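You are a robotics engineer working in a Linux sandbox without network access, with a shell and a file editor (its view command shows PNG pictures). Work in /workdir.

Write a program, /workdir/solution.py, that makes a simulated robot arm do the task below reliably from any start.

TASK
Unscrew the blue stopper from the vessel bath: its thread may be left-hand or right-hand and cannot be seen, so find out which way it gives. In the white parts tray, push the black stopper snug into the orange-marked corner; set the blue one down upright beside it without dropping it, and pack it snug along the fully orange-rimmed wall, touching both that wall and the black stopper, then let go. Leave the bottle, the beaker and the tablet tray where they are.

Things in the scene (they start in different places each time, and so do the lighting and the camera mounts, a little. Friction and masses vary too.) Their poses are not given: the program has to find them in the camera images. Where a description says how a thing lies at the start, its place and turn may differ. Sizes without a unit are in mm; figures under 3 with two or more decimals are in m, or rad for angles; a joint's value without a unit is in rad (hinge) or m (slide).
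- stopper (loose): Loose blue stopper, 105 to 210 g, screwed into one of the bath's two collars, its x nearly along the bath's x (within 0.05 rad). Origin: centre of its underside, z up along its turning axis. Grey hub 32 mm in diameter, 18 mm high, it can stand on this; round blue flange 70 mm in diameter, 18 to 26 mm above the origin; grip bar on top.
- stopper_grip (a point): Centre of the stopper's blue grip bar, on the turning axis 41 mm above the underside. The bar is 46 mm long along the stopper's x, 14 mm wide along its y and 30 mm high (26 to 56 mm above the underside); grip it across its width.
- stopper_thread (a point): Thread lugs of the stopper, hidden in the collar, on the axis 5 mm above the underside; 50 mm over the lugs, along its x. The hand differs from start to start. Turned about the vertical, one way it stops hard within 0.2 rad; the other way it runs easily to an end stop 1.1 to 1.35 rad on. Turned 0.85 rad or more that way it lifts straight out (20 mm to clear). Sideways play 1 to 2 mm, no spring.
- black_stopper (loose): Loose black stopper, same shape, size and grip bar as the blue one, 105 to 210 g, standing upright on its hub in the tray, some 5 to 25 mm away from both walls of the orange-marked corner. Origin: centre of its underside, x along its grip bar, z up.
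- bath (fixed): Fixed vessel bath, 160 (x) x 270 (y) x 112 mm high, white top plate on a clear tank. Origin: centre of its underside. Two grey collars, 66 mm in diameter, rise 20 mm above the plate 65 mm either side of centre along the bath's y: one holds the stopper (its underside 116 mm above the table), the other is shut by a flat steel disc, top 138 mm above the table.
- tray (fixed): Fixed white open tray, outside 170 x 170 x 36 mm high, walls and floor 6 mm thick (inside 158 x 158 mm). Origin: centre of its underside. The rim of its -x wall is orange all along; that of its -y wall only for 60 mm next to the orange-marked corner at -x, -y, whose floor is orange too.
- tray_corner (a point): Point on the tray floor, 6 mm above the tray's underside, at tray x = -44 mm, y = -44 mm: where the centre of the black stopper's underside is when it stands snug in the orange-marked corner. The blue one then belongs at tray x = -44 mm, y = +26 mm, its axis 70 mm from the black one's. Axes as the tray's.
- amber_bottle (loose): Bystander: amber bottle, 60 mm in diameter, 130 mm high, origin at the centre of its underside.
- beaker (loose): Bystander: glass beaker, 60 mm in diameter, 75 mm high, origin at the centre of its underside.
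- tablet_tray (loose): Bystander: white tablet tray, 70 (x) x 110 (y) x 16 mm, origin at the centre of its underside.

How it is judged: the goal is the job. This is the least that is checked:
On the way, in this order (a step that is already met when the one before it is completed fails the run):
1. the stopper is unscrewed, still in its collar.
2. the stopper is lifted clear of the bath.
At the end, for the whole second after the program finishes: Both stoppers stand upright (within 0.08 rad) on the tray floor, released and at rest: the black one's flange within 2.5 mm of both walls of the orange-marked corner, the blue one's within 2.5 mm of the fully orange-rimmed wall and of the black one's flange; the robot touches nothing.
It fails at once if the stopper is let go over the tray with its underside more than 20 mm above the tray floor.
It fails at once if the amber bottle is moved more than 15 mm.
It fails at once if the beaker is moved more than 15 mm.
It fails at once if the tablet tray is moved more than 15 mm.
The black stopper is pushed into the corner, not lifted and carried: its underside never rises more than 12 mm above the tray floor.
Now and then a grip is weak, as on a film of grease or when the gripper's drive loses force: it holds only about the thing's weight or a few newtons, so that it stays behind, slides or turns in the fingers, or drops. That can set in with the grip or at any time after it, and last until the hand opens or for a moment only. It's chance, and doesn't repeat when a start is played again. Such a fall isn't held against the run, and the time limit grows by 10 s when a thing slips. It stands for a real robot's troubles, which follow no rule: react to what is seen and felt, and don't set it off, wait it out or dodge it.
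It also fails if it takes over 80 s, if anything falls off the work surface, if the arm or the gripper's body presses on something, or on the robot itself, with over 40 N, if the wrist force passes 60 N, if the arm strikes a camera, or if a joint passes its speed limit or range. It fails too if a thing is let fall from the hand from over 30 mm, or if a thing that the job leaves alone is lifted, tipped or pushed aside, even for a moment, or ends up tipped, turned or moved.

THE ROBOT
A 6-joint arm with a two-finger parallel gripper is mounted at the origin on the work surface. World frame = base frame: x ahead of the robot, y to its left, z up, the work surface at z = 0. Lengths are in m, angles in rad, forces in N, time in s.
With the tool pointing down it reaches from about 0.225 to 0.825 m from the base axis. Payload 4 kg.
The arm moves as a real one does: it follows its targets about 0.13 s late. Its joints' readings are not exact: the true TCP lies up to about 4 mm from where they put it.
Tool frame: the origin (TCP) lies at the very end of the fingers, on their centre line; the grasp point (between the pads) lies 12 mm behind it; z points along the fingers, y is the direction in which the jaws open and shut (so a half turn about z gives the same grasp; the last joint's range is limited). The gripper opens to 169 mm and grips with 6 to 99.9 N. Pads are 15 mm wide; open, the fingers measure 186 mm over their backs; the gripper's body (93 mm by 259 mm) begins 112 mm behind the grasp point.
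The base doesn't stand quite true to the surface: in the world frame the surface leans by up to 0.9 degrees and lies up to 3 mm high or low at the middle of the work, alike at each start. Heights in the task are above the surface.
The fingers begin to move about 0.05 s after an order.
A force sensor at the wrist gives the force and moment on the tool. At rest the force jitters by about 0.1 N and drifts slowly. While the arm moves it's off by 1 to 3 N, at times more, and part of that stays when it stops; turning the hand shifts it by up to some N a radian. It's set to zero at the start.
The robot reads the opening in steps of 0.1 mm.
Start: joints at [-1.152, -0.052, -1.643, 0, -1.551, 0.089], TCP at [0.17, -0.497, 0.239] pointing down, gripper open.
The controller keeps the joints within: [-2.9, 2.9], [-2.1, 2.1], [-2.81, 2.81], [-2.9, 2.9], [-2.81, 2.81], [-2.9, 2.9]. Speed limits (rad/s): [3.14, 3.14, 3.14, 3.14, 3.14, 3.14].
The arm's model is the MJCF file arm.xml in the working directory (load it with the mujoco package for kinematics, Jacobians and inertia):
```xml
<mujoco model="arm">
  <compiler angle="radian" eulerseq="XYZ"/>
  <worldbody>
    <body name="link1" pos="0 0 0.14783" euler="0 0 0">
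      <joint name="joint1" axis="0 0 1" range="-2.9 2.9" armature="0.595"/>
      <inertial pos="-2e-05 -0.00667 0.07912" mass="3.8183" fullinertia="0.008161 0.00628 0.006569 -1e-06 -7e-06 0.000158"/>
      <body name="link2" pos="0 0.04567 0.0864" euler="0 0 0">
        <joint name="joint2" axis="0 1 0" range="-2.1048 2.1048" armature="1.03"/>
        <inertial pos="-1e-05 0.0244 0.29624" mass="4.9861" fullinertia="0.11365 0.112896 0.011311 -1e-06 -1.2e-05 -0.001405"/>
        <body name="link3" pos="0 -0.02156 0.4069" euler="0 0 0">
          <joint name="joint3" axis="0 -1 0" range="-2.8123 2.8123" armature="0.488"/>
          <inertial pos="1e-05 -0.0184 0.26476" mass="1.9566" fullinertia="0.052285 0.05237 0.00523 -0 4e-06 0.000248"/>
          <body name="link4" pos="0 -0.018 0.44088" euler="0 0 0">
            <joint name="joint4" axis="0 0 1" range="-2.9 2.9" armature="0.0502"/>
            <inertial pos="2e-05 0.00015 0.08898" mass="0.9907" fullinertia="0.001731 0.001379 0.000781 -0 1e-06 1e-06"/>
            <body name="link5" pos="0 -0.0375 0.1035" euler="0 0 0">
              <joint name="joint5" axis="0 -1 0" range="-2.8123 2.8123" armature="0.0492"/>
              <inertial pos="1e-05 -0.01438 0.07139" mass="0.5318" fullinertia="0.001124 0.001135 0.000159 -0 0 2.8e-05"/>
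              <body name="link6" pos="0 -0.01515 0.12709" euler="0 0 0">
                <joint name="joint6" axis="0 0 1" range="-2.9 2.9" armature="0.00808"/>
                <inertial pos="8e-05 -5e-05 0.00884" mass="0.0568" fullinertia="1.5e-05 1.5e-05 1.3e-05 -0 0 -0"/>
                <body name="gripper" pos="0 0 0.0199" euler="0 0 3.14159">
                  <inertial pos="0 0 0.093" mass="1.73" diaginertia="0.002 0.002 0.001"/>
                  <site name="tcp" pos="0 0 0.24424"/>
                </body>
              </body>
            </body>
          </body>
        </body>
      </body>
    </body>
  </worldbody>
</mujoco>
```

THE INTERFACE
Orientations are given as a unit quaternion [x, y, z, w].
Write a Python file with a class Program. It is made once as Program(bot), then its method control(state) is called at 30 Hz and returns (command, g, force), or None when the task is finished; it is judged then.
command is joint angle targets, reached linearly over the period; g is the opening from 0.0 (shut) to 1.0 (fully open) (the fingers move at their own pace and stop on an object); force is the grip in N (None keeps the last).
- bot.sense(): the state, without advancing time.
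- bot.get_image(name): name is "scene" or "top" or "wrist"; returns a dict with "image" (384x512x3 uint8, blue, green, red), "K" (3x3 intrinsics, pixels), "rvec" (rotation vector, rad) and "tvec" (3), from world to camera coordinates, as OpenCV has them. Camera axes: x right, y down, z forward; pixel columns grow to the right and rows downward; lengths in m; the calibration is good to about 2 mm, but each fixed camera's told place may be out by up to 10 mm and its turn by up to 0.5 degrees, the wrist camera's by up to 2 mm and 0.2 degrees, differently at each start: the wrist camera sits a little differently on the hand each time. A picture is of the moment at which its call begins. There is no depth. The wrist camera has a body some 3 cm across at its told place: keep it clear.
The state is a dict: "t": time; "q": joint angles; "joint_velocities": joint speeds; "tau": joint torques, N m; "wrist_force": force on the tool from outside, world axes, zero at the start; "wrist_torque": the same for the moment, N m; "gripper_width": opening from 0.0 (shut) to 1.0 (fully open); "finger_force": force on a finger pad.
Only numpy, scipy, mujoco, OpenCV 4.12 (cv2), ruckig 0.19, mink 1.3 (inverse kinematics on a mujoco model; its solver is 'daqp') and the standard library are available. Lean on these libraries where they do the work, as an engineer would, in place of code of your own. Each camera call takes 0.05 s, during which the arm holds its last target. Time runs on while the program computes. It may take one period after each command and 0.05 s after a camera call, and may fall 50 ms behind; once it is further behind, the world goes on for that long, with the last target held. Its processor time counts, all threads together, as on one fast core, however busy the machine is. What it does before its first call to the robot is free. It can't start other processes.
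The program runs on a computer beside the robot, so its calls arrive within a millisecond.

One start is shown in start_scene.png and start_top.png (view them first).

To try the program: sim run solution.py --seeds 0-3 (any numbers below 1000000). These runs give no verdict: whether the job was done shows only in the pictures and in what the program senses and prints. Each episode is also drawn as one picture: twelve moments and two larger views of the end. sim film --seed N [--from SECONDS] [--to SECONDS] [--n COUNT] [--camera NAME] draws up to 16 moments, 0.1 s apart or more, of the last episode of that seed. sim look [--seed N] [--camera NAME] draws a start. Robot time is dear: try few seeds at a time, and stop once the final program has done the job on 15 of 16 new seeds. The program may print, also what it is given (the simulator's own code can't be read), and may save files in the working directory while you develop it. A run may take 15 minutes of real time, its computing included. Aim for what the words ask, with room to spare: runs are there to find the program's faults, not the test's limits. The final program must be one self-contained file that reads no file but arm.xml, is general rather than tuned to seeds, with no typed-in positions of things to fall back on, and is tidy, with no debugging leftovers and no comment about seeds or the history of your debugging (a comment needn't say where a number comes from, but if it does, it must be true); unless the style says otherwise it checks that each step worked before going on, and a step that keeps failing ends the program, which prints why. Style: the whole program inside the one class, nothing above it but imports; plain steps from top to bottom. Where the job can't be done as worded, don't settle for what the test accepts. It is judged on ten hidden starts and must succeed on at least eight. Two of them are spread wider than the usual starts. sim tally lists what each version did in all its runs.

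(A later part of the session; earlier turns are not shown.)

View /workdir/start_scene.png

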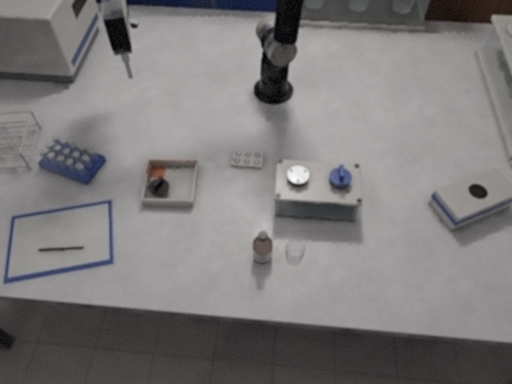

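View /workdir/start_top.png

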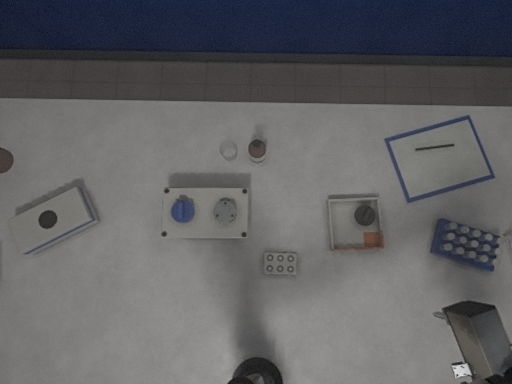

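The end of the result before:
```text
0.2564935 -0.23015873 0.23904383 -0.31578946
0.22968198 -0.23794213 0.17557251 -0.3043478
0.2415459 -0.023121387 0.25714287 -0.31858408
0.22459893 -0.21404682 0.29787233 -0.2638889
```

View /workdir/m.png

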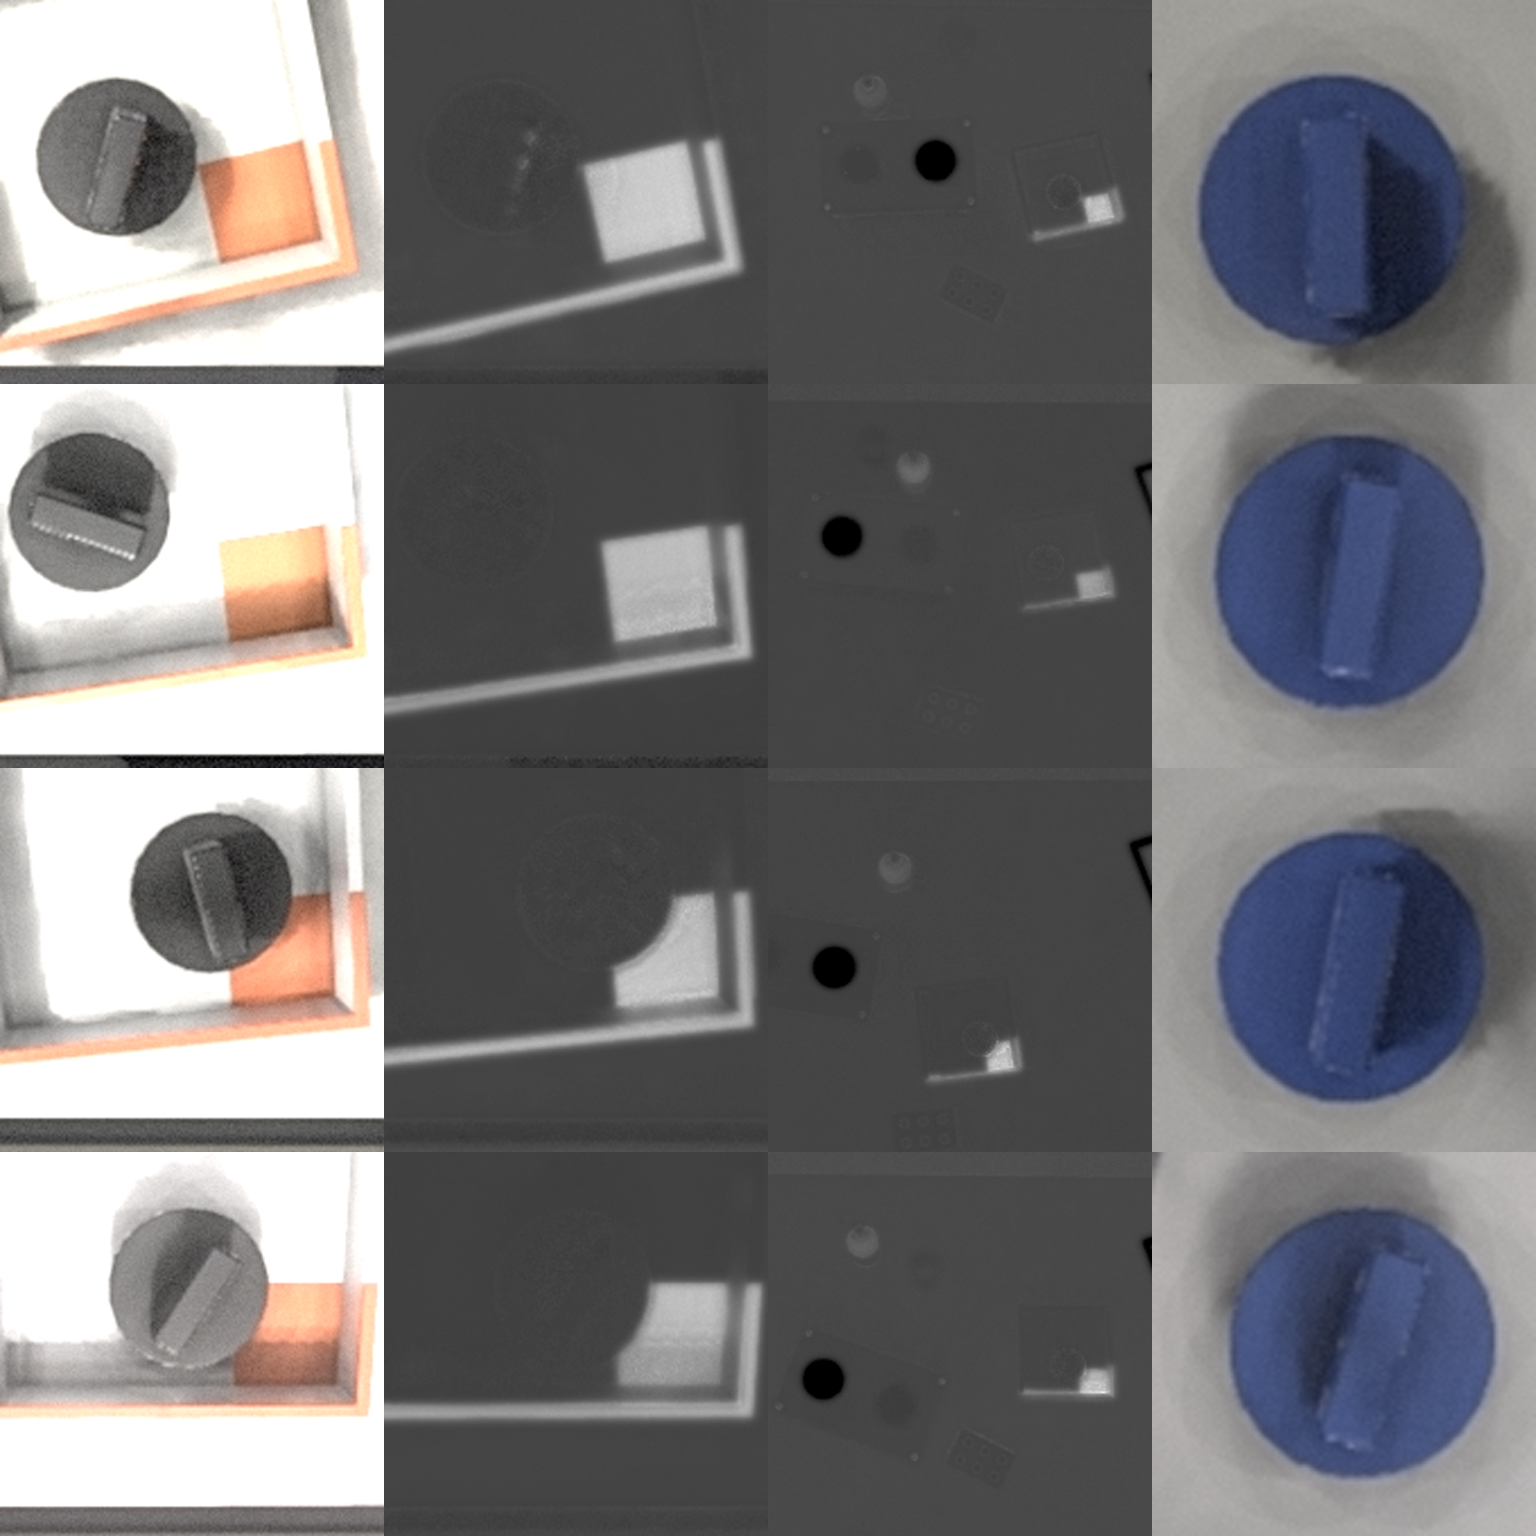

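```bash
cd /workdir; cat > per.py <<'E'
import cv2, numpy as np
from scipy.optimize import least_squares
from scipy.ndimage import map_coordinates
from scipy.spatial.transform import Rotation
class P:
    def view(self, shot, hand):
        rot = cv2.Rodrigues(np.array(shot["rvec"], float))[0]
        b, g, r = cv2.split(shot["image"].astype(np.float32))
        warm = (r - b) / (r + g + b + 30)
        warm -= np.median(warm[::4, ::4])
        return dict(K=np.array(shot["K"]), rot=rot, eye=-rot.T @ np.ravel(shot["tvec"]), hand=hand[:3, :3],
                    orange=np.clip(warm / 0.2, 0, 1.5), blue=np.clip(-warm / 0.2, 0, 1),
                    black=-r / 100, shade=np.log(r + g + b + 15))
    def project(self, view, points, shift=(0, 0)):
        eye = view["eye"] + view["hand"][:, :2] @ shift
        p = (points - eye) @ (view["K"] @ view["rot"]).T
        return p[..., :2] / p[..., 2:]
    def sample(self, view, layer, px):
        return map_coordinates(view[layer], [px[..., 1], px[..., 0]], order=1, mode="nearest")
    def spin(self, yaw):
        return Rotation.from_rotvec([0, 0, yaw]).as_matrix()
    def plan_view(self, view, layer, centre, half, res):
        s = np.arange(-half, half + res / 2, res)
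        grid = np.stack([*np.meshgrid(s, s, indexing="ij"), np.zeros((len(s), len(s)))], -1) + centre
        return self.sample(view, layer, self.project(view, grid)).astype(np.float32), grid
    def find_disc(self, view, layer, centre, half, res):
        plan, grid = self.plan_view(view, layer, centre, half, res)
        s = np.arange(-int(0.05 / res), int(0.05 / res) + 1) * res
        r = np.hypot(*np.meshgrid(s, s))
        disc, ring = r < 0.033, (r > 0.038) & (r < 0.05)
        score = cv2.filter2D(plan, -1, (disc / disc.sum() - ring / ring.sum()).astype(np.float32))
        best = np.unravel_index(score.argmax(), score.shape)
        return grid[best], score[best]
    def find_marks(self, view, centre, half, res):
        plan, grid = self.plan_view(view, "orange", centre, half, res)
        s = np.arange(-int(0.13 / res), int(0.13 / res) + 1) * res
        gx, gy = np.meshgrid(s, s, indexing="ij")
        best = (-np.inf, None)
        for yaw in np.arange(-np.pi, np.pi, 0.1):
            x, y = gx * np.cos(yaw) + gy * np.sin(yaw), gy * np.cos(yaw) - gx * np.sin(yaw)
            box = np.maximum(abs(x), abs(y))
            rim = (box < 0.086) & ((x < -0.078) | ((y < -0.078) & (x < -0.025)))
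            outside = (box > 0.090) & (box < 0.098) & (x < -0.025)
            score = cv2.filter2D(plan, -1, (rim / rim.sum() - outside / outside.sum()).astype(np.float32))
            at = np.unravel_index(score.argmax(), score.shape)
            if score[at] > best[0]:
                best = (score[at], np.r_[grid[at], yaw])
        return best[1], best[0]
    def fit_edges(self, views, layer, outline, guess, spread):
        """outline(view, params)-> edge pts, outward dirs"""
        prior = np.r_[guess, 0, 0]; spread = np.r_[spread, 0.002, 0.002]
        x = prior.copy()
        for reach in (6, 3, 2):
            offsets = np.arange(-reach - 1, reach + 1.01, 0.25)
            found = []
            for view in views:
                points, outward = outline(view, x[:-2])
                px = self.project(view, points, x[-2:])
                normal = self.project(view, points + 1e-3 * outward, x[-2:]) - px
                normal /= np.linalg.norm(normal, axis=1, keepdims=True)
                profile = self.sample(view, layer, px[:, None] + offsets[:, None] * normal[:, None])
                drop = profile[:, :-8] - profile[:, 8:]
                peak = drop.max(1, keepdims=True)
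                weight = np.maximum(drop - 0.7 * peak, 0) + 1e-9
                edge = px + normal * (weight @ offsets[4:-4] / weight.sum(1))[:, None]
                found.append((view, edge, normal, peak[:, 0] > 0.12))
            def misses(x):
                return np.concatenate([((self.project(v, outline(v, x[:-2])[0], x[-2:]) - e) * n).sum(1)[ok] for v, e, n, ok in found])
            x = least_squares(lambda x: np.r_[misses(x), 0.4*(x - prior) / spread], x, x_scale=spread, loss="cauchy", f_scale=0.1*reach+.2, max_nfev=12).x
        m=misses(x)
        return x[:-2], x[-2:], (abs(m) < 1).sum() / sum(len(f[1]) for f in found), np.median(abs(m))
    def flange(self, view, p):
        a = np.linspace(0, 2 * np.pi, 60, endpoint=False)
        out = np.c_[np.cos(a), np.sin(a), 0 * a]
        pts = p + 0.035 * out
        pts[:, 2] -= 0.008 * (((view["eye"] - pts) * out).sum(1) > 0)
        return pts, out
    def rim(self, view, p):
        segs = [((-85, -80), (-85, 80), (-1, 0), 30), ((-79, -20), (-79, 80), (1, 0), 30), ((-80, -85), (-30, -85), (0, -1), 12),
                ((-70, -79), (-30, -79), (0, 1), 12), ((-83, 85), (-81, 85), (0, 1), 4), ((-25, -83), (-25, -81), (1, 0), 3)]
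        pts = np.vstack([np.linspace((*a, 0), (*b, 0), n) for a, b, _, n in segs]) / 1000
        out = np.vstack([[(*o, 0)] * n for _, _, o, n in segs])
        R = self.spin(p[3])
        return pts @ R.T + p[:3], out @ R.T
    def bar_scores(self, view, top, shift=(0,0)):
        yaws = np.arange(0, np.pi, np.pi/180)
        along = np.c_[np.cos(yaws), np.sin(yaws), 0 * yaws][:, None, None]
        across = np.c_[-np.sin(yaws), np.cos(yaws), 0 * yaws][:, None, None]
        u = np.linspace(-0.019, 0.019, 20)[None, None, :, None]; v = np.arange(-.011, .0111, .001)[None, :, None, None]
        prof = self.sample(view, "shade", self.project(view, top + [0, 0, 0.03] + u * along + v * across, shift)).mean(2)
        d = prof[:, 2:] - prof[:, :-2]
        return yaws, (d**2).sum(1), prof[:,6:17].mean(1)-prof[:,[0,1,2,-3,-2,-1]].mean(1)
E
cat > t.py <<'E'
import pickle,glob,time
from per import *
np.set_printoptions(precision=4,suppress=True,linewidth=150)
s=P()
for f in sorted(glob.glob('d/p1_*')):
    log,ims=pickle.load(open(f,'rb'))
    V=[s.view(i,i['T']) for i in ims]; top=V[0]; W=V[3:9]
    t=time.time(); b,sb=s.find_disc(top,'blue',[.5,0,.142],.5,.004); t1=time.time(); m,sm=s.find_marks(top,[.5,0,.036],.5,.004); print('TOP',b,sb,m,sm,t1-t,time.time()-t1)
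    t=time.time();m,sm=s.find_marks(W[0],m[:3],.15,.003); print(m,sm,time.time()-t)
    for vs in ([W[0]],[W[1]],W[:2]):
        t=time.time(); r=s.fit_edges(vs,'orange',s.rim,m,[.02,.02,.01,.2]); print(' tray',*r,time.time()-t)
    k,sk=s.find_disc(W[1],'black',r[0][:3]-[0,0,.004],.1,.002); print(k,sk)
    for vs in ([W[0]],[W[1]],[W[2]],W[:3]):
        r=s.fit_edges(vs,'black',s.flange,k,[.02,.02,.01]); y,a,c=s.bar_scores(vs[0],r[0],r[1]); print(' black',*r,y[a.argmax()].round(2),(a.max()/np.median(a)).round(1),y[c.argmax()].round(2))
    b,sb=s.find_disc(W[3],'blue',b,.1,.002); print(b,sb)
    for vs in ([W[3]],[W[4]],[W[5]],W[4:6],W[3:6]):
        t=time.time();r=s.fit_edges(vs,'black',s.flange,b,[.02,.02,.01]); y,a,c=s.bar_scores(vs[0],r[0],r[1]); print(' blue',*r,y[a.argmax()].round(2),(a.max()/np.median(a)).round(1),y[c.argmax()].round(2),time.time()-t)
E
OMP_NUM_THREADS=1 python t.py
```

```text
TOP [ 0.612 -0.028  0.142] 0.83714557 [ 0.592  -0.272   0.036   0.2584] 0.36832598 0.017091989517211914 0.17954564094543457
[ 0.589  -0.257   0.036   0.2584] 0.61779016 0.0788583755493164
 tray [ 0.5899 -0.259   0.0387  0.2271] [-0. -0.] 0.7692307692307693 0.3794734722247374 0.02476644515991211
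 tray [ 0.5897 -0.2587  0.0367  0.235 ] [-0. -0.] 0.945054945054945 0.2606986831509935 0.020798444747924805
 tray [ 0.5892 -0.2585  0.036   0.2338] [0. 0.] 0.8516483516483516 0.34945132945082585 0.052767276763916016
[ 0.5752 -0.2585  0.032 ] 0.94361687
 black [ 0.5734 -0.2552  0.0219] [0. 0.] 1.0 0.12774904510085172 2.84 23.0 2.86
 black [ 0.574  -0.2557  0.0241] [0. 0.] 1.0 0.1118484036123381 2.84 16.7 2.88
 black [ 0.5741 -0.2554  0.0249] [0. 0.] 0.9333333333333333 0.12083520536212664 2.86 15.7 2.88
 black [ 0.5739 -0.2555  0.0244] [-0.0001  0.0001] 0.9777777777777777 0.1744328735691949 2.84 23.4 2.86
[ 0.608 -0.022  0.142] 0.9573857
 blue [ 0.6071 -0.0216  0.1368] [0. 0.] 1.0 0.10358272911584845 0.03 26.6 0.05 0.014500617980957031
 blue [ 0.6058 -0.0217  0.1367] [0. 0.] 0.9 0.3546034916120099 0.0 15.3 0.02 0.01848006248474121
 blue [ 0.6069 -0.0233  0.1368] [0. 0.] 0.8833333333333333 0.20799964028287543 0.03 44.5 0.0 0.021239757537841797
 blue [ 0.6075 -0.0217  0.1368] [0.0017 0.    ] 0.8916666666666667 0.2812009127236123 0.0 15.3 0.02 0.04098820686340332
 blue [ 0.6078 -0.0222  0.1381] [0.001  0.0006] 0.8833333333333333 0.24123498396571214 0.03 27.7 0.03 0.048555612564086914
TOP [0.644 0.104 0.142] 0.6356151 [ 0.632  -0.28    0.036   0.1584] 0.28579846 0.01239919662475586 0.1635124683380127
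[ 0.629  -0.277   0.036   0.1584] 0.59968966 0.08492398262023926
 tray [ 0.6297 -0.2787  0.0331  0.1463] [-0. -0.] 0.8241758241758241 0.3265441809463552 0.03628063201904297
 tray [ 0.6298 -0.2784  0.0339  0.1519] [-0. -0.] 0.8901098901098901 0.2963747676045615 0.026430368423461914
 tray [ 0.6298 -0.2785  0.0337  0.1501] [-0. -0.] 0.8461538461538461 0.35499312351114765 0.05396080017089844
[ 0.6258 -0.2565  0.0297] 0.8892844
 black [ 0.6201 -0.2533  0.0208] [0.0001 0.    ] 1.0 0.11442408117861211 1.24 15.6 1.15
 black [ 0.6206 -0.2538  0.0232] [0. 0.] 1.0 0.154060655304193 1.24 26.0 1.1
 black [ 0.6207 -0.2533  0.0236] [0. 0.] 1.0 0.1613433977302267 1.26 22.3 1.12
 black [ 0.6206 -0.2535  0.0233] [-0.  0.] 0.9944444444444445 0.20766984954806872 1.24 16.0 1.15
[0.644 0.106 0.142] 0.9726257
 blue [0.6449 0.105  0.1388] [-0. -0.] 1.0 0.11668988596993557 3.0 64.8 2.98 0.017181396484375
 blue [0.644  0.105  0.1393] [ 0. -0.] 0.8666666666666667 0.18145352985258684 3.0 70.1 3.0 0.021306276321411133
 blue [0.6455 0.1038 0.1393] [ 0. -0.] 0.8666666666666667 0.11658819959604443 2.97 19.6 2.97 0.01995372772216797
 blue [0.6457 0.1054 0.1393] [ 0.0016 -0.0005] 0.8666666666666667 0.17488422709829962 3.0 70.1 3.0 0.026908397674560547
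 blue [0.6459 0.1051 0.1401] [ 0.0012 -0.    ] 0.8888888888888888 0.20102869645908372 3.0 66.8 2.97 0.0323939323425293
TOP [0.556 0.12  0.142] 0.8442479 [ 0.46   -0.104   0.036   0.1584] 0.3823731 0.01027226448059082 0.16701269149780273
[ 0.457  -0.101   0.036   0.1584] 0.58008385 0.08327007293701172
 tray [ 0.4571 -0.1047  0.0336  0.1042] [-0. -0.] 0.9560439560439561 0.27188747826790227 0.03152632713317871
 tray [ 0.4573 -0.1046  0.0338  0.1072] [-0. -0.] 1.0 0.12566618107524807 0.029057025909423828
 tray [ 0.4572 -0.1047  0.0337  0.1063] [-0.  0.] 0.9835164835164835 0.2417875419032755 0.04763007164001465
[ 0.4412 -0.1267  0.0297] 0.9184265
 black [ 0.4379 -0.1286  0.0212] [ 0. -0.] 1.0 0.07150325259781576 0.28 36.8 0.28
 black [ 0.4384 -0.1289  0.0235] [ 0. -0.] 1.0 0.12350471569600169 0.28 27.7 0.3
 black [ 0.4386 -0.1285  0.0242] [ 0. -0.] 1.0 0.15363276619271693 0.26 19.1 0.3
 black [ 0.4384 -0.1287  0.0237] [-0.0001  0.    ] 1.0 0.1856925926431774 0.28 36.0 0.28
[0.554 0.12  0.142] 0.9637928
 blue [0.5545 0.1201 0.1362] [-0.  0.] 1.0 0.12894860820861026 2.97 22.5 2.93 0.017986774444580078
 blue [0.5536 0.1203 0.1366] [0. 0.] 0.8333333333333334 0.237454777942348 3.0 6.2 0.58 0.016344070434570312
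 blue [0.5541 0.1204 0.1361] [-0.  0.] 0.8833333333333333 0.19833677006752937 2.95 55.3 3.0 0.016329288482666016
 blue [0.5537 0.1208 0.1363] [ 0.0002 -0.0006] 0.8583333333333333 0.2223082537345526 3.0 6.2 0.58 0.022728919982910156
 blue [0.5538 0.1203 0.1373] [-0.0005 -0.0001] 0.8888888888888888 0.303414298056224 2.97 22.5 2.95 0.028224945068359375
TOP [0.516 0.156 0.142] 0.81059825 [ 0.588  -0.26    0.036   0.0584] 0.4076134 0.009277105331420898 0.16573405265808105
[ 0.588  -0.263   0.036   0.0584] 0.480304 0.08745551109313965
 tray [ 0.6098 -0.2497  0.1131  0.0079] [-0.0001  0.0001] 0.7362637362637363 0.0668390065558685 0.035649776458740234
 tray [ 0.6024 -0.256   0.0734  0.0061] [-0.0001  0.0001] 0.8021978021978022 0.1352188962077829 0.03885197639465332
 tray [ 0.5881 -0.2703  0.0309 -0.0008] [-0.     -0.0001] 0.8791208791208791 0.4123517149475579 0.06942605972290039
[ 0.5741 -0.2743  0.0269] 0.7208743
 black [ 0.5801 -0.2763 -0.0005] [-0.0001 -0.    ] 0.5 0.3294840305463228 2.57 5.1 0.63
 black [ 0.5806 -0.2759  0.0063] [-0.0001 -0.    ] 0.36666666666666664 0.4358230442428874 2.51 8.0 0.79
 black [ 0.5798 -0.2761  0.0056] [-0.0001 -0.    ] 0.38333333333333336 0.7163055190515877 2.55 6.0 0.68
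 black [ 0.5807 -0.2762  0.0035] [-0.0001 -0.    ] 0.42777777777777776 0.5414734938012694 2.57 4.8 0.63
[0.514 0.154 0.142] 0.87998766
 blue [0.5151 0.1541 0.1364] [-0.  0.] 0.9666666666666667 0.13046307506072014 2.84 17.3 2.83 0.01780390739440918
 blue [0.5138 0.1539 0.1358] [ 0. -0.] 0.8666666666666667 0.24280263370146693 2.88 17.2 2.88 0.020607471466064453
 blue [0.5147 0.1528 0.1362] [ 0. -0.] 0.75 0.22855300517315671 2.83 13.5 2.83 0.01944136619567871
 blue [0.5151 0.1539 0.136 ] [0.0012 0.    ] 0.8083333333333333 0.22089234327276455 2.88 17.3 2.88 0.02661752700805664
 blue [0.5154 0.1536 0.1375] [0.0005 0.0006] 0.8333333333333334 0.28047139946260635 2.84 17.9 2.83 0.03134942054748535
```

```bash
cd /workdir; cat > solution.py <<'E'
import cv2
import mink
import mujoco
import numpy as np
import ruckig
from scipy.ndimage import map_coordinates
from scipy.optimize import least_squares
from scipy.spatial.transform import Rotation


class Program:
    """Pushes the black stopper into the tray's corner, unscrews the blue one and packs it alongside.

    The steps are generators that yield once per control period; job() lists them in order.
    A hand pose is [x, y, z, yaw] of the TCP, fingers pointing down. A stopper is
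    [x, y, z, yaw]: the centre of its flange's top face and the direction of its bar.
    The tray is [x, y, z, yaw]: the centre of its rim.
    """

    DT = 1 / 30
    TRIES = 4
    UP = np.array([0, 0, 1.0, 0])
    TURN = np.array([0, 0, 0, 1.0])

    # Sizes, m.
    STROKE = 0.169
    RADIUS = 0.035
    FLANGE_TOP = 0.026
    BAR_WIDTH = 0.014
    BAR_LENGTH = 0.046
    BAR_HEIGHT = 0.030
    RIM_TOP = 0.036
    TRAY_DEPTH = 0.030
    SEATED_TOP = 0.142
    CORNER = np.array([-0.044, -0.044])
    BESIDE = np.array([-0.044, 0.026])

    TRAVEL_Z = 0.23      # TCP height that clears everything on the work surface
    HOVER = 0.095        # TCP above a flange while looking at it
    TIP_GAP = 0.003      # fingertips above a flange while gripping the bar
    SNUG = 0.0015        # largest gap, as the camera sees it, that is left alone
    GRIP_FORCE = 50
    GIVE = 0.0004        # m/s by which the hand yields to each newton

    def __init__(self, bot):
        cv2.setNumThreads(1)
        self.bot = bot
        self.arm = mink.Configuration(mujoco.MjModel.from_xml_path("arm.xml"))
        self.tcp_task = mink.FrameTask("tcp", "site", position_cost=1.0, orientation_cost=1.0)
        self.state = bot.sense()
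        self.joints = np.array(self.state["q"])
        self.goal = self.pose()
        self.opening = self.STROKE
        self.zero = np.zeros(4)
        self.camera_shift = np.zeros(2)
        self.steps = self.job()

    def control(self, state):
        self.state = state
        try:
            next(self.steps)
        except StopIteration:
            print("Done: both stoppers are packed.")
            return None
        except RuntimeError as reason:
            print("Giving up:", reason)
            return None
        self.joints = self.solve_joints(self.goal)
        return self.joints, self.opening / self.STROKE, self.GRIP_FORCE

    # ---------------------------------------------------------------- the job

    def job(self):
        yield from self.survey()
        yield from self.push_black_home()
        yield from self.unscrew_blue()
        yield from self.bring_blue_to_tray()
        yield from self.check_packing()

    def survey(self):
        """Finds the tray and both stoppers, and how the wrist camera sits on the hand."""
        top = self.look("top")
        blue, score = self.find_disc(top, "blue", [0.45, 0, self.SEATED_TOP], 0.45, 0.004)
        self.require(score > 0.4, "the blue stopper is not to be seen")
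        self.blue = np.r_[blue, 0]
        self.tray = self.find_tray(top, [0.45, 0, self.RIM_TOP], 0.5, 0.004)

        self.opening = 0.11
        yield from self.travel(self.tray_outlook(self.TRAVEL_Z))
        views = [self.look()]
        self.tray = self.find_tray(views[0], self.tray[:3], 0.13, 0.002, self.tray[3])
        self.measure_tray(views)
        self.black = self.find_black(views[0])

        # Seen with the hand turned three ways, the flange shows the camera's offset from the hand's axis.
        yaw = self.black_grip()[0]
        for turn in (yaw - np.copysign(1.5, yaw - self.goal[3]), yaw):
            yield from self.move([*self.black[:2], self.black[2] + self.HOVER, turn])
            views.append(self.look())
        centre, self.camera_shift, _ = self.fit_edges(
            views, "dark", self.flange_outline, self.black[:3], [0.01, 0.01, 0.003], 0.002)
        self.measure_tray(views[:1])
        self.black = self.measure_stopper(views, centre)
        self.note("survey", self.tray, self.black, self.camera_shift)

    def push_black_home(self):
        """Slides the black stopper over the tray floor until both walls stop it."""
        for _ in range(self.TRIES):
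            yaw, width = self.black_grip()
            if (yield from self.grip(self.black, yaw, width)):
                self.floor_z = self.flange_z - self.FLANGE_TOP
                yield from self.pack(self.black, self.CORNER)
            yield from self.release()
            yield from self.move(self.goal + self.UP * self.HOVER)
            yield from self.move(self.tray_outlook(self.goal[2]))
            view = self.look()
            self.measure_tray([view])
            self.black = self.find_black(view)
            self.note("black gaps", self.black_gaps())
            if max(self.black_gaps()) < self.SNUG:
                return
        raise RuntimeError("the black stopper does not go snug into the corner")

    def unscrew_blue(self):
        """Turns the blue stopper the way it gives, up to the end of its thread; keeps hold of it."""
        yield from self.locate_blue()
        start, way = self.blue[3], 1
        for _ in range(self.TRIES):
            if (yield from self.grip(self.blue, self.blue[3], self.BAR_WIDTH)):
                for _ in range(2):
                    end = start + way * 1.45
                    yield from self.twist(end)
                    turned = way * (self.pose()[3] - start)
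                    self.note("turned", way, turned)
                    if turned > 0.5:
                        break
                    way = -way
                yield from self.feel(-way * 0.06 * self.TURN, 0.5)
                yield from self.relax()
                seen = self.measure_stopper([self.look()], self.held(), self.goal[3])
                self.note("after turn", seen, self.pose(), self.width())
                if self.holding() and way * (seen[3] - start) > 0.95:
                    return
            yield from self.release()
            yield from self.locate_blue()
        raise RuntimeError("the blue stopper does not unscrew")

    def bring_blue_to_tray(self):
        """Lifts the blue stopper out, sets it down beside the black one and packs it."""
        yield from self.feel(0.024 * self.UP, 0.03, limit=10)
        yield from self.move(self.goal + 0.014 * self.UP)
        self.note("lifted", self.measure_stopper([self.look()], self.held(), self.goal[3]), self.held(), self.width())
        spot = self.from_tray(self.BESIDE + 0.008)
        yield from self.move([*spot, self.goal[2], self.tray[3]])
        self.note("carried", self.measure_stopper([self.look()], self.held(), self.goal[3]), self.held(), self.width())
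        yield from self.move([*spot, self.floor_z + self.FLANGE_TOP + self.TIP_GAP + 0.006, self.tray[3]])
        touched = yield from self.feel(-0.014 * self.UP, 0.008, limit=3, give=0)
        self.note("down", touched, self.held()[2] - self.FLANGE_TOP - self.floor_z)
        yield from self.pack(self.held(), self.BESIDE)
        yield from self.release()
        yield from self.move(self.goal + self.UP * self.HOVER)

    def check_packing(self):
        yield from self.move(self.tray_outlook(self.goal[2]))
        view = self.look()
        self.measure_tray([view])
        self.black = self.find_black(view)
        self.blue = self.measure_stopper([view], [*self.from_tray(self.BESIDE), self.black[2]])
        self.note("gaps", self.black_gaps(), self.blue_gaps(), self.black, self.blue, self.tray)

    # ---------------------------------------------------------------- handling

    def locate_blue(self):
        yield from self.travel([*self.blue[:2], self.blue[2] + self.HOVER, self.blue[3]])
        view = self.look()
        centre, _ = self.find_disc(view, "blue", self.blue[:3], 0.08, 0.002)
        self.blue = self.measure_stopper([view], centre, self.goal[3])
        self.note("blue", self.blue)

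    def black_grip(self):
        """Hand yaw and grip width for the black stopper."""
        return self.nearest_half_turn(self.black[3], self.tray[3]), self.BAR_WIDTH

    def grip(self, stopper, yaw, width):
        """Straddles the bar, feels for the flange and closes just above it. True if the bar is held."""
        self.grip_width = width
        self.opening = width + 0.02
        yield from self.move([*stopper[:2], stopper[2] + self.BAR_HEIGHT + 0.015, yaw], settle=0.1)
        yield from self.move([*stopper[:2], stopper[2] + 0.008, yaw])
        touched = yield from self.feel(-0.02 * self.UP, 0.01, limit=3, give=0)
        self.flange_z = self.pose()[2]
        self.note("touch", touched, self.flange_z - stopper[2])
        yield from self.move([*stopper[:2], self.flange_z + self.TIP_GAP, yaw])
        yield from self.tare()
        self.opening = 0
        yield from self.wait(0.4)
        yield from self.relax()
        self.note("grip", self.width(), self.state["finger_force"], self.pose() - stopper)
        return touched and self.holding()

    def release(self):
        self.opening = self.grip_width + 0.02
        yield from self.wait(0.4)

    def pack(self, stopper, place):
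        """Slides the held stopper along the floor to a place in the tray, until it is stopped along -x and -y."""
        along_x, along_y = (np.r_[axis, 0] for axis in self.spin(self.tray[3]).T[:2])
        step = np.r_[self.from_tray(place + 0.003) - stopper[:2], 0, 0]
        yield from self.feel(step, 0.03, limit=10, press=-1.0 * self.UP, give=self.UP)
        yield from self.relax(-1.0 * self.UP)
        yield from self.feel(-0.01 * along_x, 0.005, limit=4, press=-1.0 * self.UP, give=self.UP)
        self.note("x", self.to_tray(self.pose()), self.load())
        yield from self.feel(-0.01 * along_y, 0.005, limit=4, press=-1.0 * self.UP, give=self.UP)
        self.note("y", self.to_tray(self.pose()), self.load())
        yield from self.relax(-4 * (along_x + along_y) - self.UP, 1.2)
        self.note("xy", self.to_tray(self.pose()), self.load())
        yield from self.relax(-1.5 * (along_x + along_y) - self.UP, 0.6)
        self.note("xy", self.to_tray(self.pose()), self.load())

    def twist(self, yaw):
        yield from self.feel((yaw - self.goal[3]) * self.TURN, 0.4, limit=0.25)

    def holding(self):
        return abs(self.width() - self.grip_width) < 0.002

    def held(self):
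        """Where the flange of a properly gripped stopper is."""
        return self.pose()[:3] - [0, 0, self.TIP_GAP]

    # ---------------------------------------------------------------- motion

    def travel(self, pose):
        """Goes to a pose by way of a height that clears everything."""
        if np.linalg.norm(self.goal[:2] - pose[:2]) > 0.05:
            if self.goal[2] < self.TRAVEL_Z - 0.02:
                yield from self.move([*self.goal[:2], self.TRAVEL_Z, self.goal[3]], settle=0)
            if pose[2] < self.TRAVEL_Z - 0.02:
                yield from self.move([*pose[:2], self.TRAVEL_Z, pose[3]], settle=0)
        yield from self.move(pose)

    def move(self, pose, settle=0.35):
        """Moves in a straight line through free space."""
        wish = ruckig.InputParameter(4)
        wish.current_position, wish.target_position = list(self.goal), list(pose)
        wish.max_velocity = [0.45, 0.45, 0.25, 1.8]
        wish.max_acceleration = [1.2, 1.2, 1.0, 5]
        wish.max_jerk = [8, 8, 8, 40]
        wish.synchronization = ruckig.Synchronization.Phase
        path = ruckig.Trajectory(4)
        ruckig.Ruckig(4).calculate(wish, path)
        for t in np.arange(self.DT, path.duration + self.DT, self.DT):
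            self.goal = np.array(path.at_time(min(t, path.duration))[0])
            yield
        yield from self.wait(settle)

    def feel(self, step, speed, limit=np.inf, press=0, give=1):
        """Creeps along a step, yielding sideways. True if it met more resistance than the limit."""
        length = np.linalg.norm(step)
        way = step / length
        if np.ndim(give) == 0 and give == 0:
            yield from self.tare()
        for _ in range(int(np.ceil(length / speed / self.DT))):
            load = self.load()
            if -load @ way > limit:
                self.goal += way * (way @ (self.pose() - self.goal))
                return True
            drift = self.drift(press) * give
            self.goal += (way * speed + drift - way * (drift @ way)) * self.DT
            yield
        return False

    def relax(self, press=0, seconds=0.4):
        """Yields to the load on the hand until it presses with the given force."""
        for _ in range(round(seconds / self.DT)):
            self.goal += self.drift(press) * self.DT
            yield

    def drift(self, press):
        return np.clip(self.GIVE * (self.load() + press), -0.006, 0.006) * [1, 1, 1, 0]

    def tare(self):
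        readings = []
        for _ in range(4):
            readings.append(self.load() + self.zero)
            yield
        self.zero = np.mean(readings, axis=0)

    def wait(self, seconds):
        for _ in range(round(seconds / self.DT)):
            yield

    # ---------------------------------------------------------------- the arm

    def load(self):
        """Force on the hand and moment about the vertical, since the last tare."""
        return np.r_[self.state["wrist_force"], self.state["wrist_torque"][2]] - self.zero

    def width(self):
        return self.state["gripper_width"] * self.STROKE

    def hand_frame(self):
        self.arm.update(self.state["q"])
        return self.arm.get_transform_frame_to_world("tcp", "site").as_matrix()

    def pose(self):
        frame = self.hand_frame()
        return np.r_[frame[:3, 3], np.arctan2(frame[1, 0], frame[0, 0])]

    def solve_joints(self, pose):
        frame = np.eye(4)
        frame[:3, :3] = self.spin(pose[3]) @ np.diag([1, -1, -1])
        frame[:3, 3] = pose[:3]
        self.tcp_task.set_target(mink.SE3.from_matrix(frame))
        self.arm.update(self.joints)
        for _ in range(3):
            self.arm.integrate_inplace(mink.solve_ik(self.arm, [self.tcp_task], 1.0, "daqp", 1e-8), 1.0)
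        return self.arm.q.copy()

    # ---------------------------------------------------------------- geometry

    def spin(self, yaw):
        return Rotation.from_rotvec([0, 0, yaw]).as_matrix()

    def nearest_half_turn(self, yaw, near):
        return near + (yaw - near + np.pi / 2) % np.pi - np.pi / 2

    def from_tray(self, xy):
        return self.tray[:2] + self.spin(self.tray[3])[:2, :2] @ xy

    def to_tray(self, point):
        return (point[:2] - self.tray[:2]) @ self.spin(self.tray[3])[:2, :2]

    def tray_outlook(self, z):
        """Hand pose from which the wrist camera sees the whole tray."""
        return np.r_[self.from_tray([-0.06, -0.02]), z, self.tray[3]]

    def black_gaps(self):
        return self.to_tray(self.black) - self.CORNER

    def blue_gaps(self):
        return np.array([self.to_tray(self.blue)[0] - self.BESIDE[0],
                         np.linalg.norm(self.blue[:2] - self.black[:2]) - 2 * self.RADIUS])

    # ---------------------------------------------------------------- seeing

    def look(self, camera="wrist"):
        """A picture, split into layers in which the things sought are bright, with its camera."""
        shot = self.bot.get_image(camera)
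        rotation = cv2.Rodrigues(np.array(shot["rvec"], float))[0]
        blue, green, red = cv2.split(shot["image"].astype(np.float32))
        warmth = (red - blue) / (red + green + blue + 30)
        warmth -= np.median(warmth[::4, ::4])
        return {"lens": np.array(shot["K"]) @ rotation,
                "eye": -rotation.T @ np.ravel(shot["tvec"]),
                "mount": self.hand_frame()[:3, :2] * (camera == "wrist"),
                "orange": np.clip(warmth / 0.2, 0, 1.5),
                "blue": np.clip(-warmth / 0.2, 0, 1),
                "dark": -red / 100,
                "shade": np.log(red + green + blue + 15)}

    def project(self, view, points, shift=None):
        eye = view["eye"] + view["mount"] @ (self.camera_shift if shift is None else shift)
        rays = (points - eye) @ view["lens"].T
        return rays[..., :2] / rays[..., 2:]

    def sample(self, view, layer, pixels):
        return map_coordinates(view[layer], [pixels[..., 1], pixels[..., 0]], order=1, mode="nearest")

    def square(self, half, cell):
        steps = np.arange(-int(half / cell), int(half / cell) + 1) * cell
        return np.stack(np.meshgrid(steps, steps, [0], indexing="ij"), -1)[:, :, 0]

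    def best_match(self, plan, grid, inside, outside):
        """Where in a plan view the 'inside' mask is brightest against the 'outside' one."""
        score = cv2.filter2D(plan, -1, (inside / inside.sum() - outside / outside.sum()).astype(np.float32))
        best = np.unravel_index(score.argmax(), score.shape)
        return grid[best], score[best]

    def find_disc(self, view, layer, centre, half, cell):
        """Rough place and contrast of a flange, sought in a level square about a centre."""
        grid = self.square(half, cell) + centre
        plan = self.sample(view, layer, self.project(view, grid))
        radius = np.linalg.norm(self.square(0.05, cell), axis=-1)
        return self.best_match(plan, grid, radius < 0.033, (radius > 0.038) & (radius < 0.05))

    def find_tray(self, view, centre, half, cell, near=None):
        """Rough pose of the tray, from the orange L on its rim."""
        grid = self.square(half, cell) + centre
        plan = self.sample(view, "orange", self.project(view, grid))
        matches = []
        for yaw in np.arange(-np.pi, np.pi, 0.1) if near is None else near + np.arange(-0.2, 0.2, 0.02):
            x, y, _ = np.moveaxis(self.square(0.13, cell) @ self.spin(yaw), -1, 0)
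            ring = np.maximum(abs(x), abs(y))
            rim = (ring < 0.086) & ((x < -0.078) | ((y < -0.078) & (x < -0.025)))
            place, score = self.best_match(plan, grid, rim, (ring > 0.090) & (ring < 0.098) & (x < -0.025))
            matches.append((score, *place, yaw))
        score, *pose = max(matches)
        self.require(score > 0.12, "the tray is not to be seen")
        return np.array(pose)

    def find_black(self, view):
        flange_z = self.tray[2] - self.TRAY_DEPTH + self.FLANGE_TOP
        centre, _ = self.find_disc(view, "dark", [*self.tray[:2], flange_z], 0.1, 0.002)
        return self.measure_stopper([view], centre)

    def measure_tray(self, views):
        self.tray, _, share = self.fit_edges(views, "orange", self.rim_outline, self.tray, [0.01, 0.01, 0.003, 0.1])
        self.note(" tray", self.tray, share)

    def measure_stopper(self, views, centre, near=0):
        centre, _, share = self.fit_edges(views, "dark", self.flange_outline, centre, [0.01, 0.01, 0.003])
        yaws = near + np.radians(np.arange(-90, 90))
        along = np.c_[np.cos(yaws), np.sin(yaws), 0 * yaws][:, None, None]
        across = np.cross([0, 0, 1], along)
        points = (centre + [0, 0, self.BAR_HEIGHT] + along * np.linspace(-0.019, 0.019, 20)[:, None]
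                  + across * np.linspace(-0.011, 0.011, 23)[:, None, None])
        sharpness = 0
        for view in views:
            profile = self.sample(view, "shade", self.project(view, points)).mean(axis=2)
            sharpness += ((profile[:, 2:] - profile[:, :-2]) ** 2).sum(axis=1)
        self.note(" stopper", share, sharpness.max() / np.median(sharpness))
        return np.r_[centre, yaws[sharpness.argmax()]]

    def flange_outline(self, view, centre):
        """Points on a flange's outline and their outward directions; its lower edge shows on the near side."""
        angles = np.linspace(0, 2 * np.pi, 60, endpoint=False)
        outward = np.c_[np.cos(angles), np.sin(angles), 0 * angles]
        points = centre + self.RADIUS * outward
        points[:, 2] -= 0.008 * (((view["eye"] - points) * outward).sum(axis=1) > 0)
        return points, outward

    def rim_outline(self, view, tray):
        """Points on the edges of the rim's orange L and their outward directions."""
        edges = [((-85, -80), (-85, 80), (-1, 0), 30), ((-79, -20), (-79, 80), (1, 0), 30),
                 ((-80, -85), (-30, -85), (0, -1), 12), ((-70, -79), (-30, -79), (0, 1), 12),
                 ((-83, 85), (-81, 85), (0, 1), 4), ((-25, -83), (-25, -81), (1, 0), 3)]
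        points = np.vstack([np.linspace((*a, 0), (*b, 0), count) for a, b, _, count in edges]) / 1000
        outward = np.vstack([[(*normal, 0)] * count for _, _, normal, count in edges])
        turn = self.spin(tray[3]).T
        return points @ turn + tray[:3], outward @ turn

    def fit_edges(self, views, layer, outline, guess, doubt, camera_doubt=1e-6):
        """Fits an outline to the edges in the views, starting from a guess that is in so much doubt.

        Returns the pose, the camera's shift and the share of the outline that lies on an edge.
        Blur moves all edges in or out a little, so that swelling (in pixels) is fitted too.
        """
        prior = np.r_[guess, self.camera_shift, 0]
        doubt = np.r_[doubt, camera_doubt, camera_doubt, 0.5]
        fit = prior
        for reach in (6, 3, 2):
            offsets = np.arange(-reach - 1, reach + 1.1, 0.25)
            edges = []
            for view in views:
                points, outward = outline(view, fit[:-3])
                pixels = self.project(view, points, fit[-3:-1])
                normals = self.project(view, points + 0.001 * outward, fit[-3:-1]) - pixels
                normals /= np.linalg.norm(normals, axis=1, keepdims=True)
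                profile = self.sample(view, layer, pixels[:, None] + offsets[:, None] * normals[:, None])
                fall = profile[:, :-8] - profile[:, 8:]
                weight = np.maximum(fall - 0.7 * fall.max(axis=1, keepdims=True), 1e-9)
                found = pixels + normals * (weight @ offsets[4:-4] / weight.sum(axis=1))[:, None]
                edges.append((view, found, normals, fall.max(axis=1) > 0.12))

            def misses(x):
                return x[-1] + np.concatenate([
                    ((self.project(view, outline(view, x[:-3])[0], x[-3:-1]) - found) * normals).sum(axis=1)[clear]
                    for view, found, normals, clear in edges])

            soft = reach ** 2 / 8
            fit = least_squares(lambda x: np.r_[soft * np.arctan(misses(x) / soft), (x - prior) / doubt],
                                fit, x_scale=doubt, max_nfev=10).x
        self.note("  swell", fit[-1])
        return fit[:-3], fit[-3:-1], (abs(misses(fit)) < 1).sum() / (len(views) * len(points))

    def require(self, condition, reason):
        if not condition:
            raise RuntimeError(reason)

    def note(self, *what):
        pass
E
cat > mkdev.py <<'E'
import sys
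src=open('solution.py').read()
src+='''

import pickle, time
_Base = Program
class Rec:
    def __init__(s, bot): s.bot=bot; s.ims=[]
    def sense(s): return s.bot.sense()
    def get_image(s, n):
        st=s.bot.sense(); im=s.bot.get_image(n); s.ims.append((n,st,im)); return im
class Program(_Base):
    def __init__(self, bot):
        np.set_printoptions(precision=4, suppress=True, linewidth=170)
        self.log=[]; self.tag='%d'%(time.time_ns()//1000%10**10)
        super().__init__(Rec(bot)); print('tag',self.tag)
    def note(self,*w): print('%.2f'%self.state['t'],*[round(float(x),4) if isinstance(x,(float,np.floating)) else x for x in w])
    def control(self, st):
        try: r=super().control(st)
        except Exception:
            self.dump(); raise
        self.log.append((st,self.goal.copy(),self.pose(),self.load(),self.opening))
        if r is None: self.dump()
        return r
    def dump(self): pickle.dump((self.log,self.bot.ims),open('d/r_%s.pk'%self.tag,'wb'))
'''
if len(sys.argv)>1: src+=open(sys.argv[1]).read()
open('dev.py','w').write(src)
E
cat > pl.py <<'E'
import pickle,sys,numpy as np,cv2
log,ims=pickle.load(open('d/r_%s.pk'%sys.argv[1],'rb'))
np.set_printoptions(precision=2,suppress=True,linewidth=170)
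a,b,k=float(sys.argv[2]),float(sys.argv[3]),int(sys.argv[4])
for st,g,p,l,o in [x for x in log if a<=x[0]['t']<=b][::k]:
    print('%.2f'%st['t'],g[:4]*[1e3,1e3,1e3,1],(p[:4]-g[:4])*1e3,l,'%.1f %.1f'%(st['gripper_width']*169,st['finger_force']))
E
python mkdev.py; sim run dev.py --seeds 3
```

```text
seed 3: ran (42.22 s, 0.32 s of it while the program computed)
  peaks (forces smoothed over 0.04 s; joint_speed as a share of its limit): {'wrist_N': 6.78, 'joint_speed': 0.57}
  printed:
    tag 4180685034
    1.87   swell 0.5072
    1.87  tray [ 0.5886 -0.259   0.0356  0.2325] 0.978
    1.87   swell -0.4543
    1.87  stopper 1.0 13.7401
    5.06   swell -0.6849
    5.06   swell 0.5101
    5.06  tray [ 0.5892 -0.2596  0.0354  0.2324] 0.978
    5.06   swell -0.6884
    5.06  stopper 1.0 22.4925
    5.06 survey [ 0.5892 -0.2596  0.0354  0.2324] [ 0.5755 -0.2564  0.0308 -0.2618] [0.0004 0.0007]
    8.04 touch True -0.0022
    9.54 grip 0.0137 49.9837 [-0.0009  0.0002  0.0006 -0.    ]
    13.38 x [-0.0483 -0.0412] [ 3.6817  2.2338  1.2262 -0.0234]
    13.78 y [-0.049 -0.041] [ 3.4394  5.0654  1.8814 -0.0164]
    14.97 xy [-0.0489 -0.041 ] [ 1.6325  3.4852  1.3623 -0.0125]
    15.57 xy [-0.0489 -0.041 ] [1.1765 3.8762 1.5788 0.0015]
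    18.18   swell 0.4125
    18.18  tray [ 0.5895 -0.2591  0.0355  0.2398] 0.8791
    18.18   swell -0.5718
    18.18  stopper 0.85 28.88
    18.18 black gaps [ 0.0002 -0.0001]
    20.49   swell -0.3104
    20.49  stopper 0.9167 21.9505
    20.49 blue [ 0.6074 -0.0221  0.1409  0.0175]
    23.21 touch True -0.0002
    24.71 grip 0.0137 49.7221 [-0.0003  0.      0.0026  0.0002]
    28.01 turned 1 1.2716
    28.54   swell -0.1009
    28.54  stopper 0.6667 6.93
    28.54 after turn [ 0.6086 -0.0225  0.1393  1.5889] [ 0.6086 -0.0221  0.1429  1.2278] 0.0137
    30.12   swell -0.1341
    30.12  stopper 0.6667 7.2597
    30.12 lifted [ 0.6072 -0.024   0.1745  1.5889] [ 0.6071 -0.0226  0.1755] 0.0137
    31.54   swell -0.1925
    31.54  stopper 0.5833 6.3085
    31.54 carried [ 0.5465 -0.2345  0.1744  0.7808] [ 0.5468 -0.2341  0.1758] 0.0137
    34.02 down True -0.0005
    35.62 x [-0.0445  0.0285] [ 3.8498  1.6113 -0.6464 -0.036 ]
    36.56 y [-0.0444  0.0253] [ 3.3396  5.4486  0.8905 -0.0513]
    37.76 xy [-0.0444  0.0252] [3.5504 5.5099 0.6945 0.0133]
    38.36 xy [-0.0444  0.0254] [ 1.6613  1.6245 -0.2165  0.0229]
    40.79   swell 0.6005
    40.79  tray [ 0.5896 -0.2589  0.035   0.241 ] 0.8022
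    40.79   swell -0.546
    40.79  stopper 0.7333 31.5449
    40.79   swell -0.2836
    40.79  stopper 0.5833 17.3023
    40.79 gaps [-0.0001 -0.0003] [-0.0001  0.0006] [ 0.5574 -0.3125  0.0288 -0.2443] [ 0.5405 -0.244   0.0278  0.2443] [ 0.5896 -0.2589  0.035   0.241 ]
    Done: both stoppers are packed.
seed 3 drawn, picture: /workdir/pics/film_6_3.png
1 run
```

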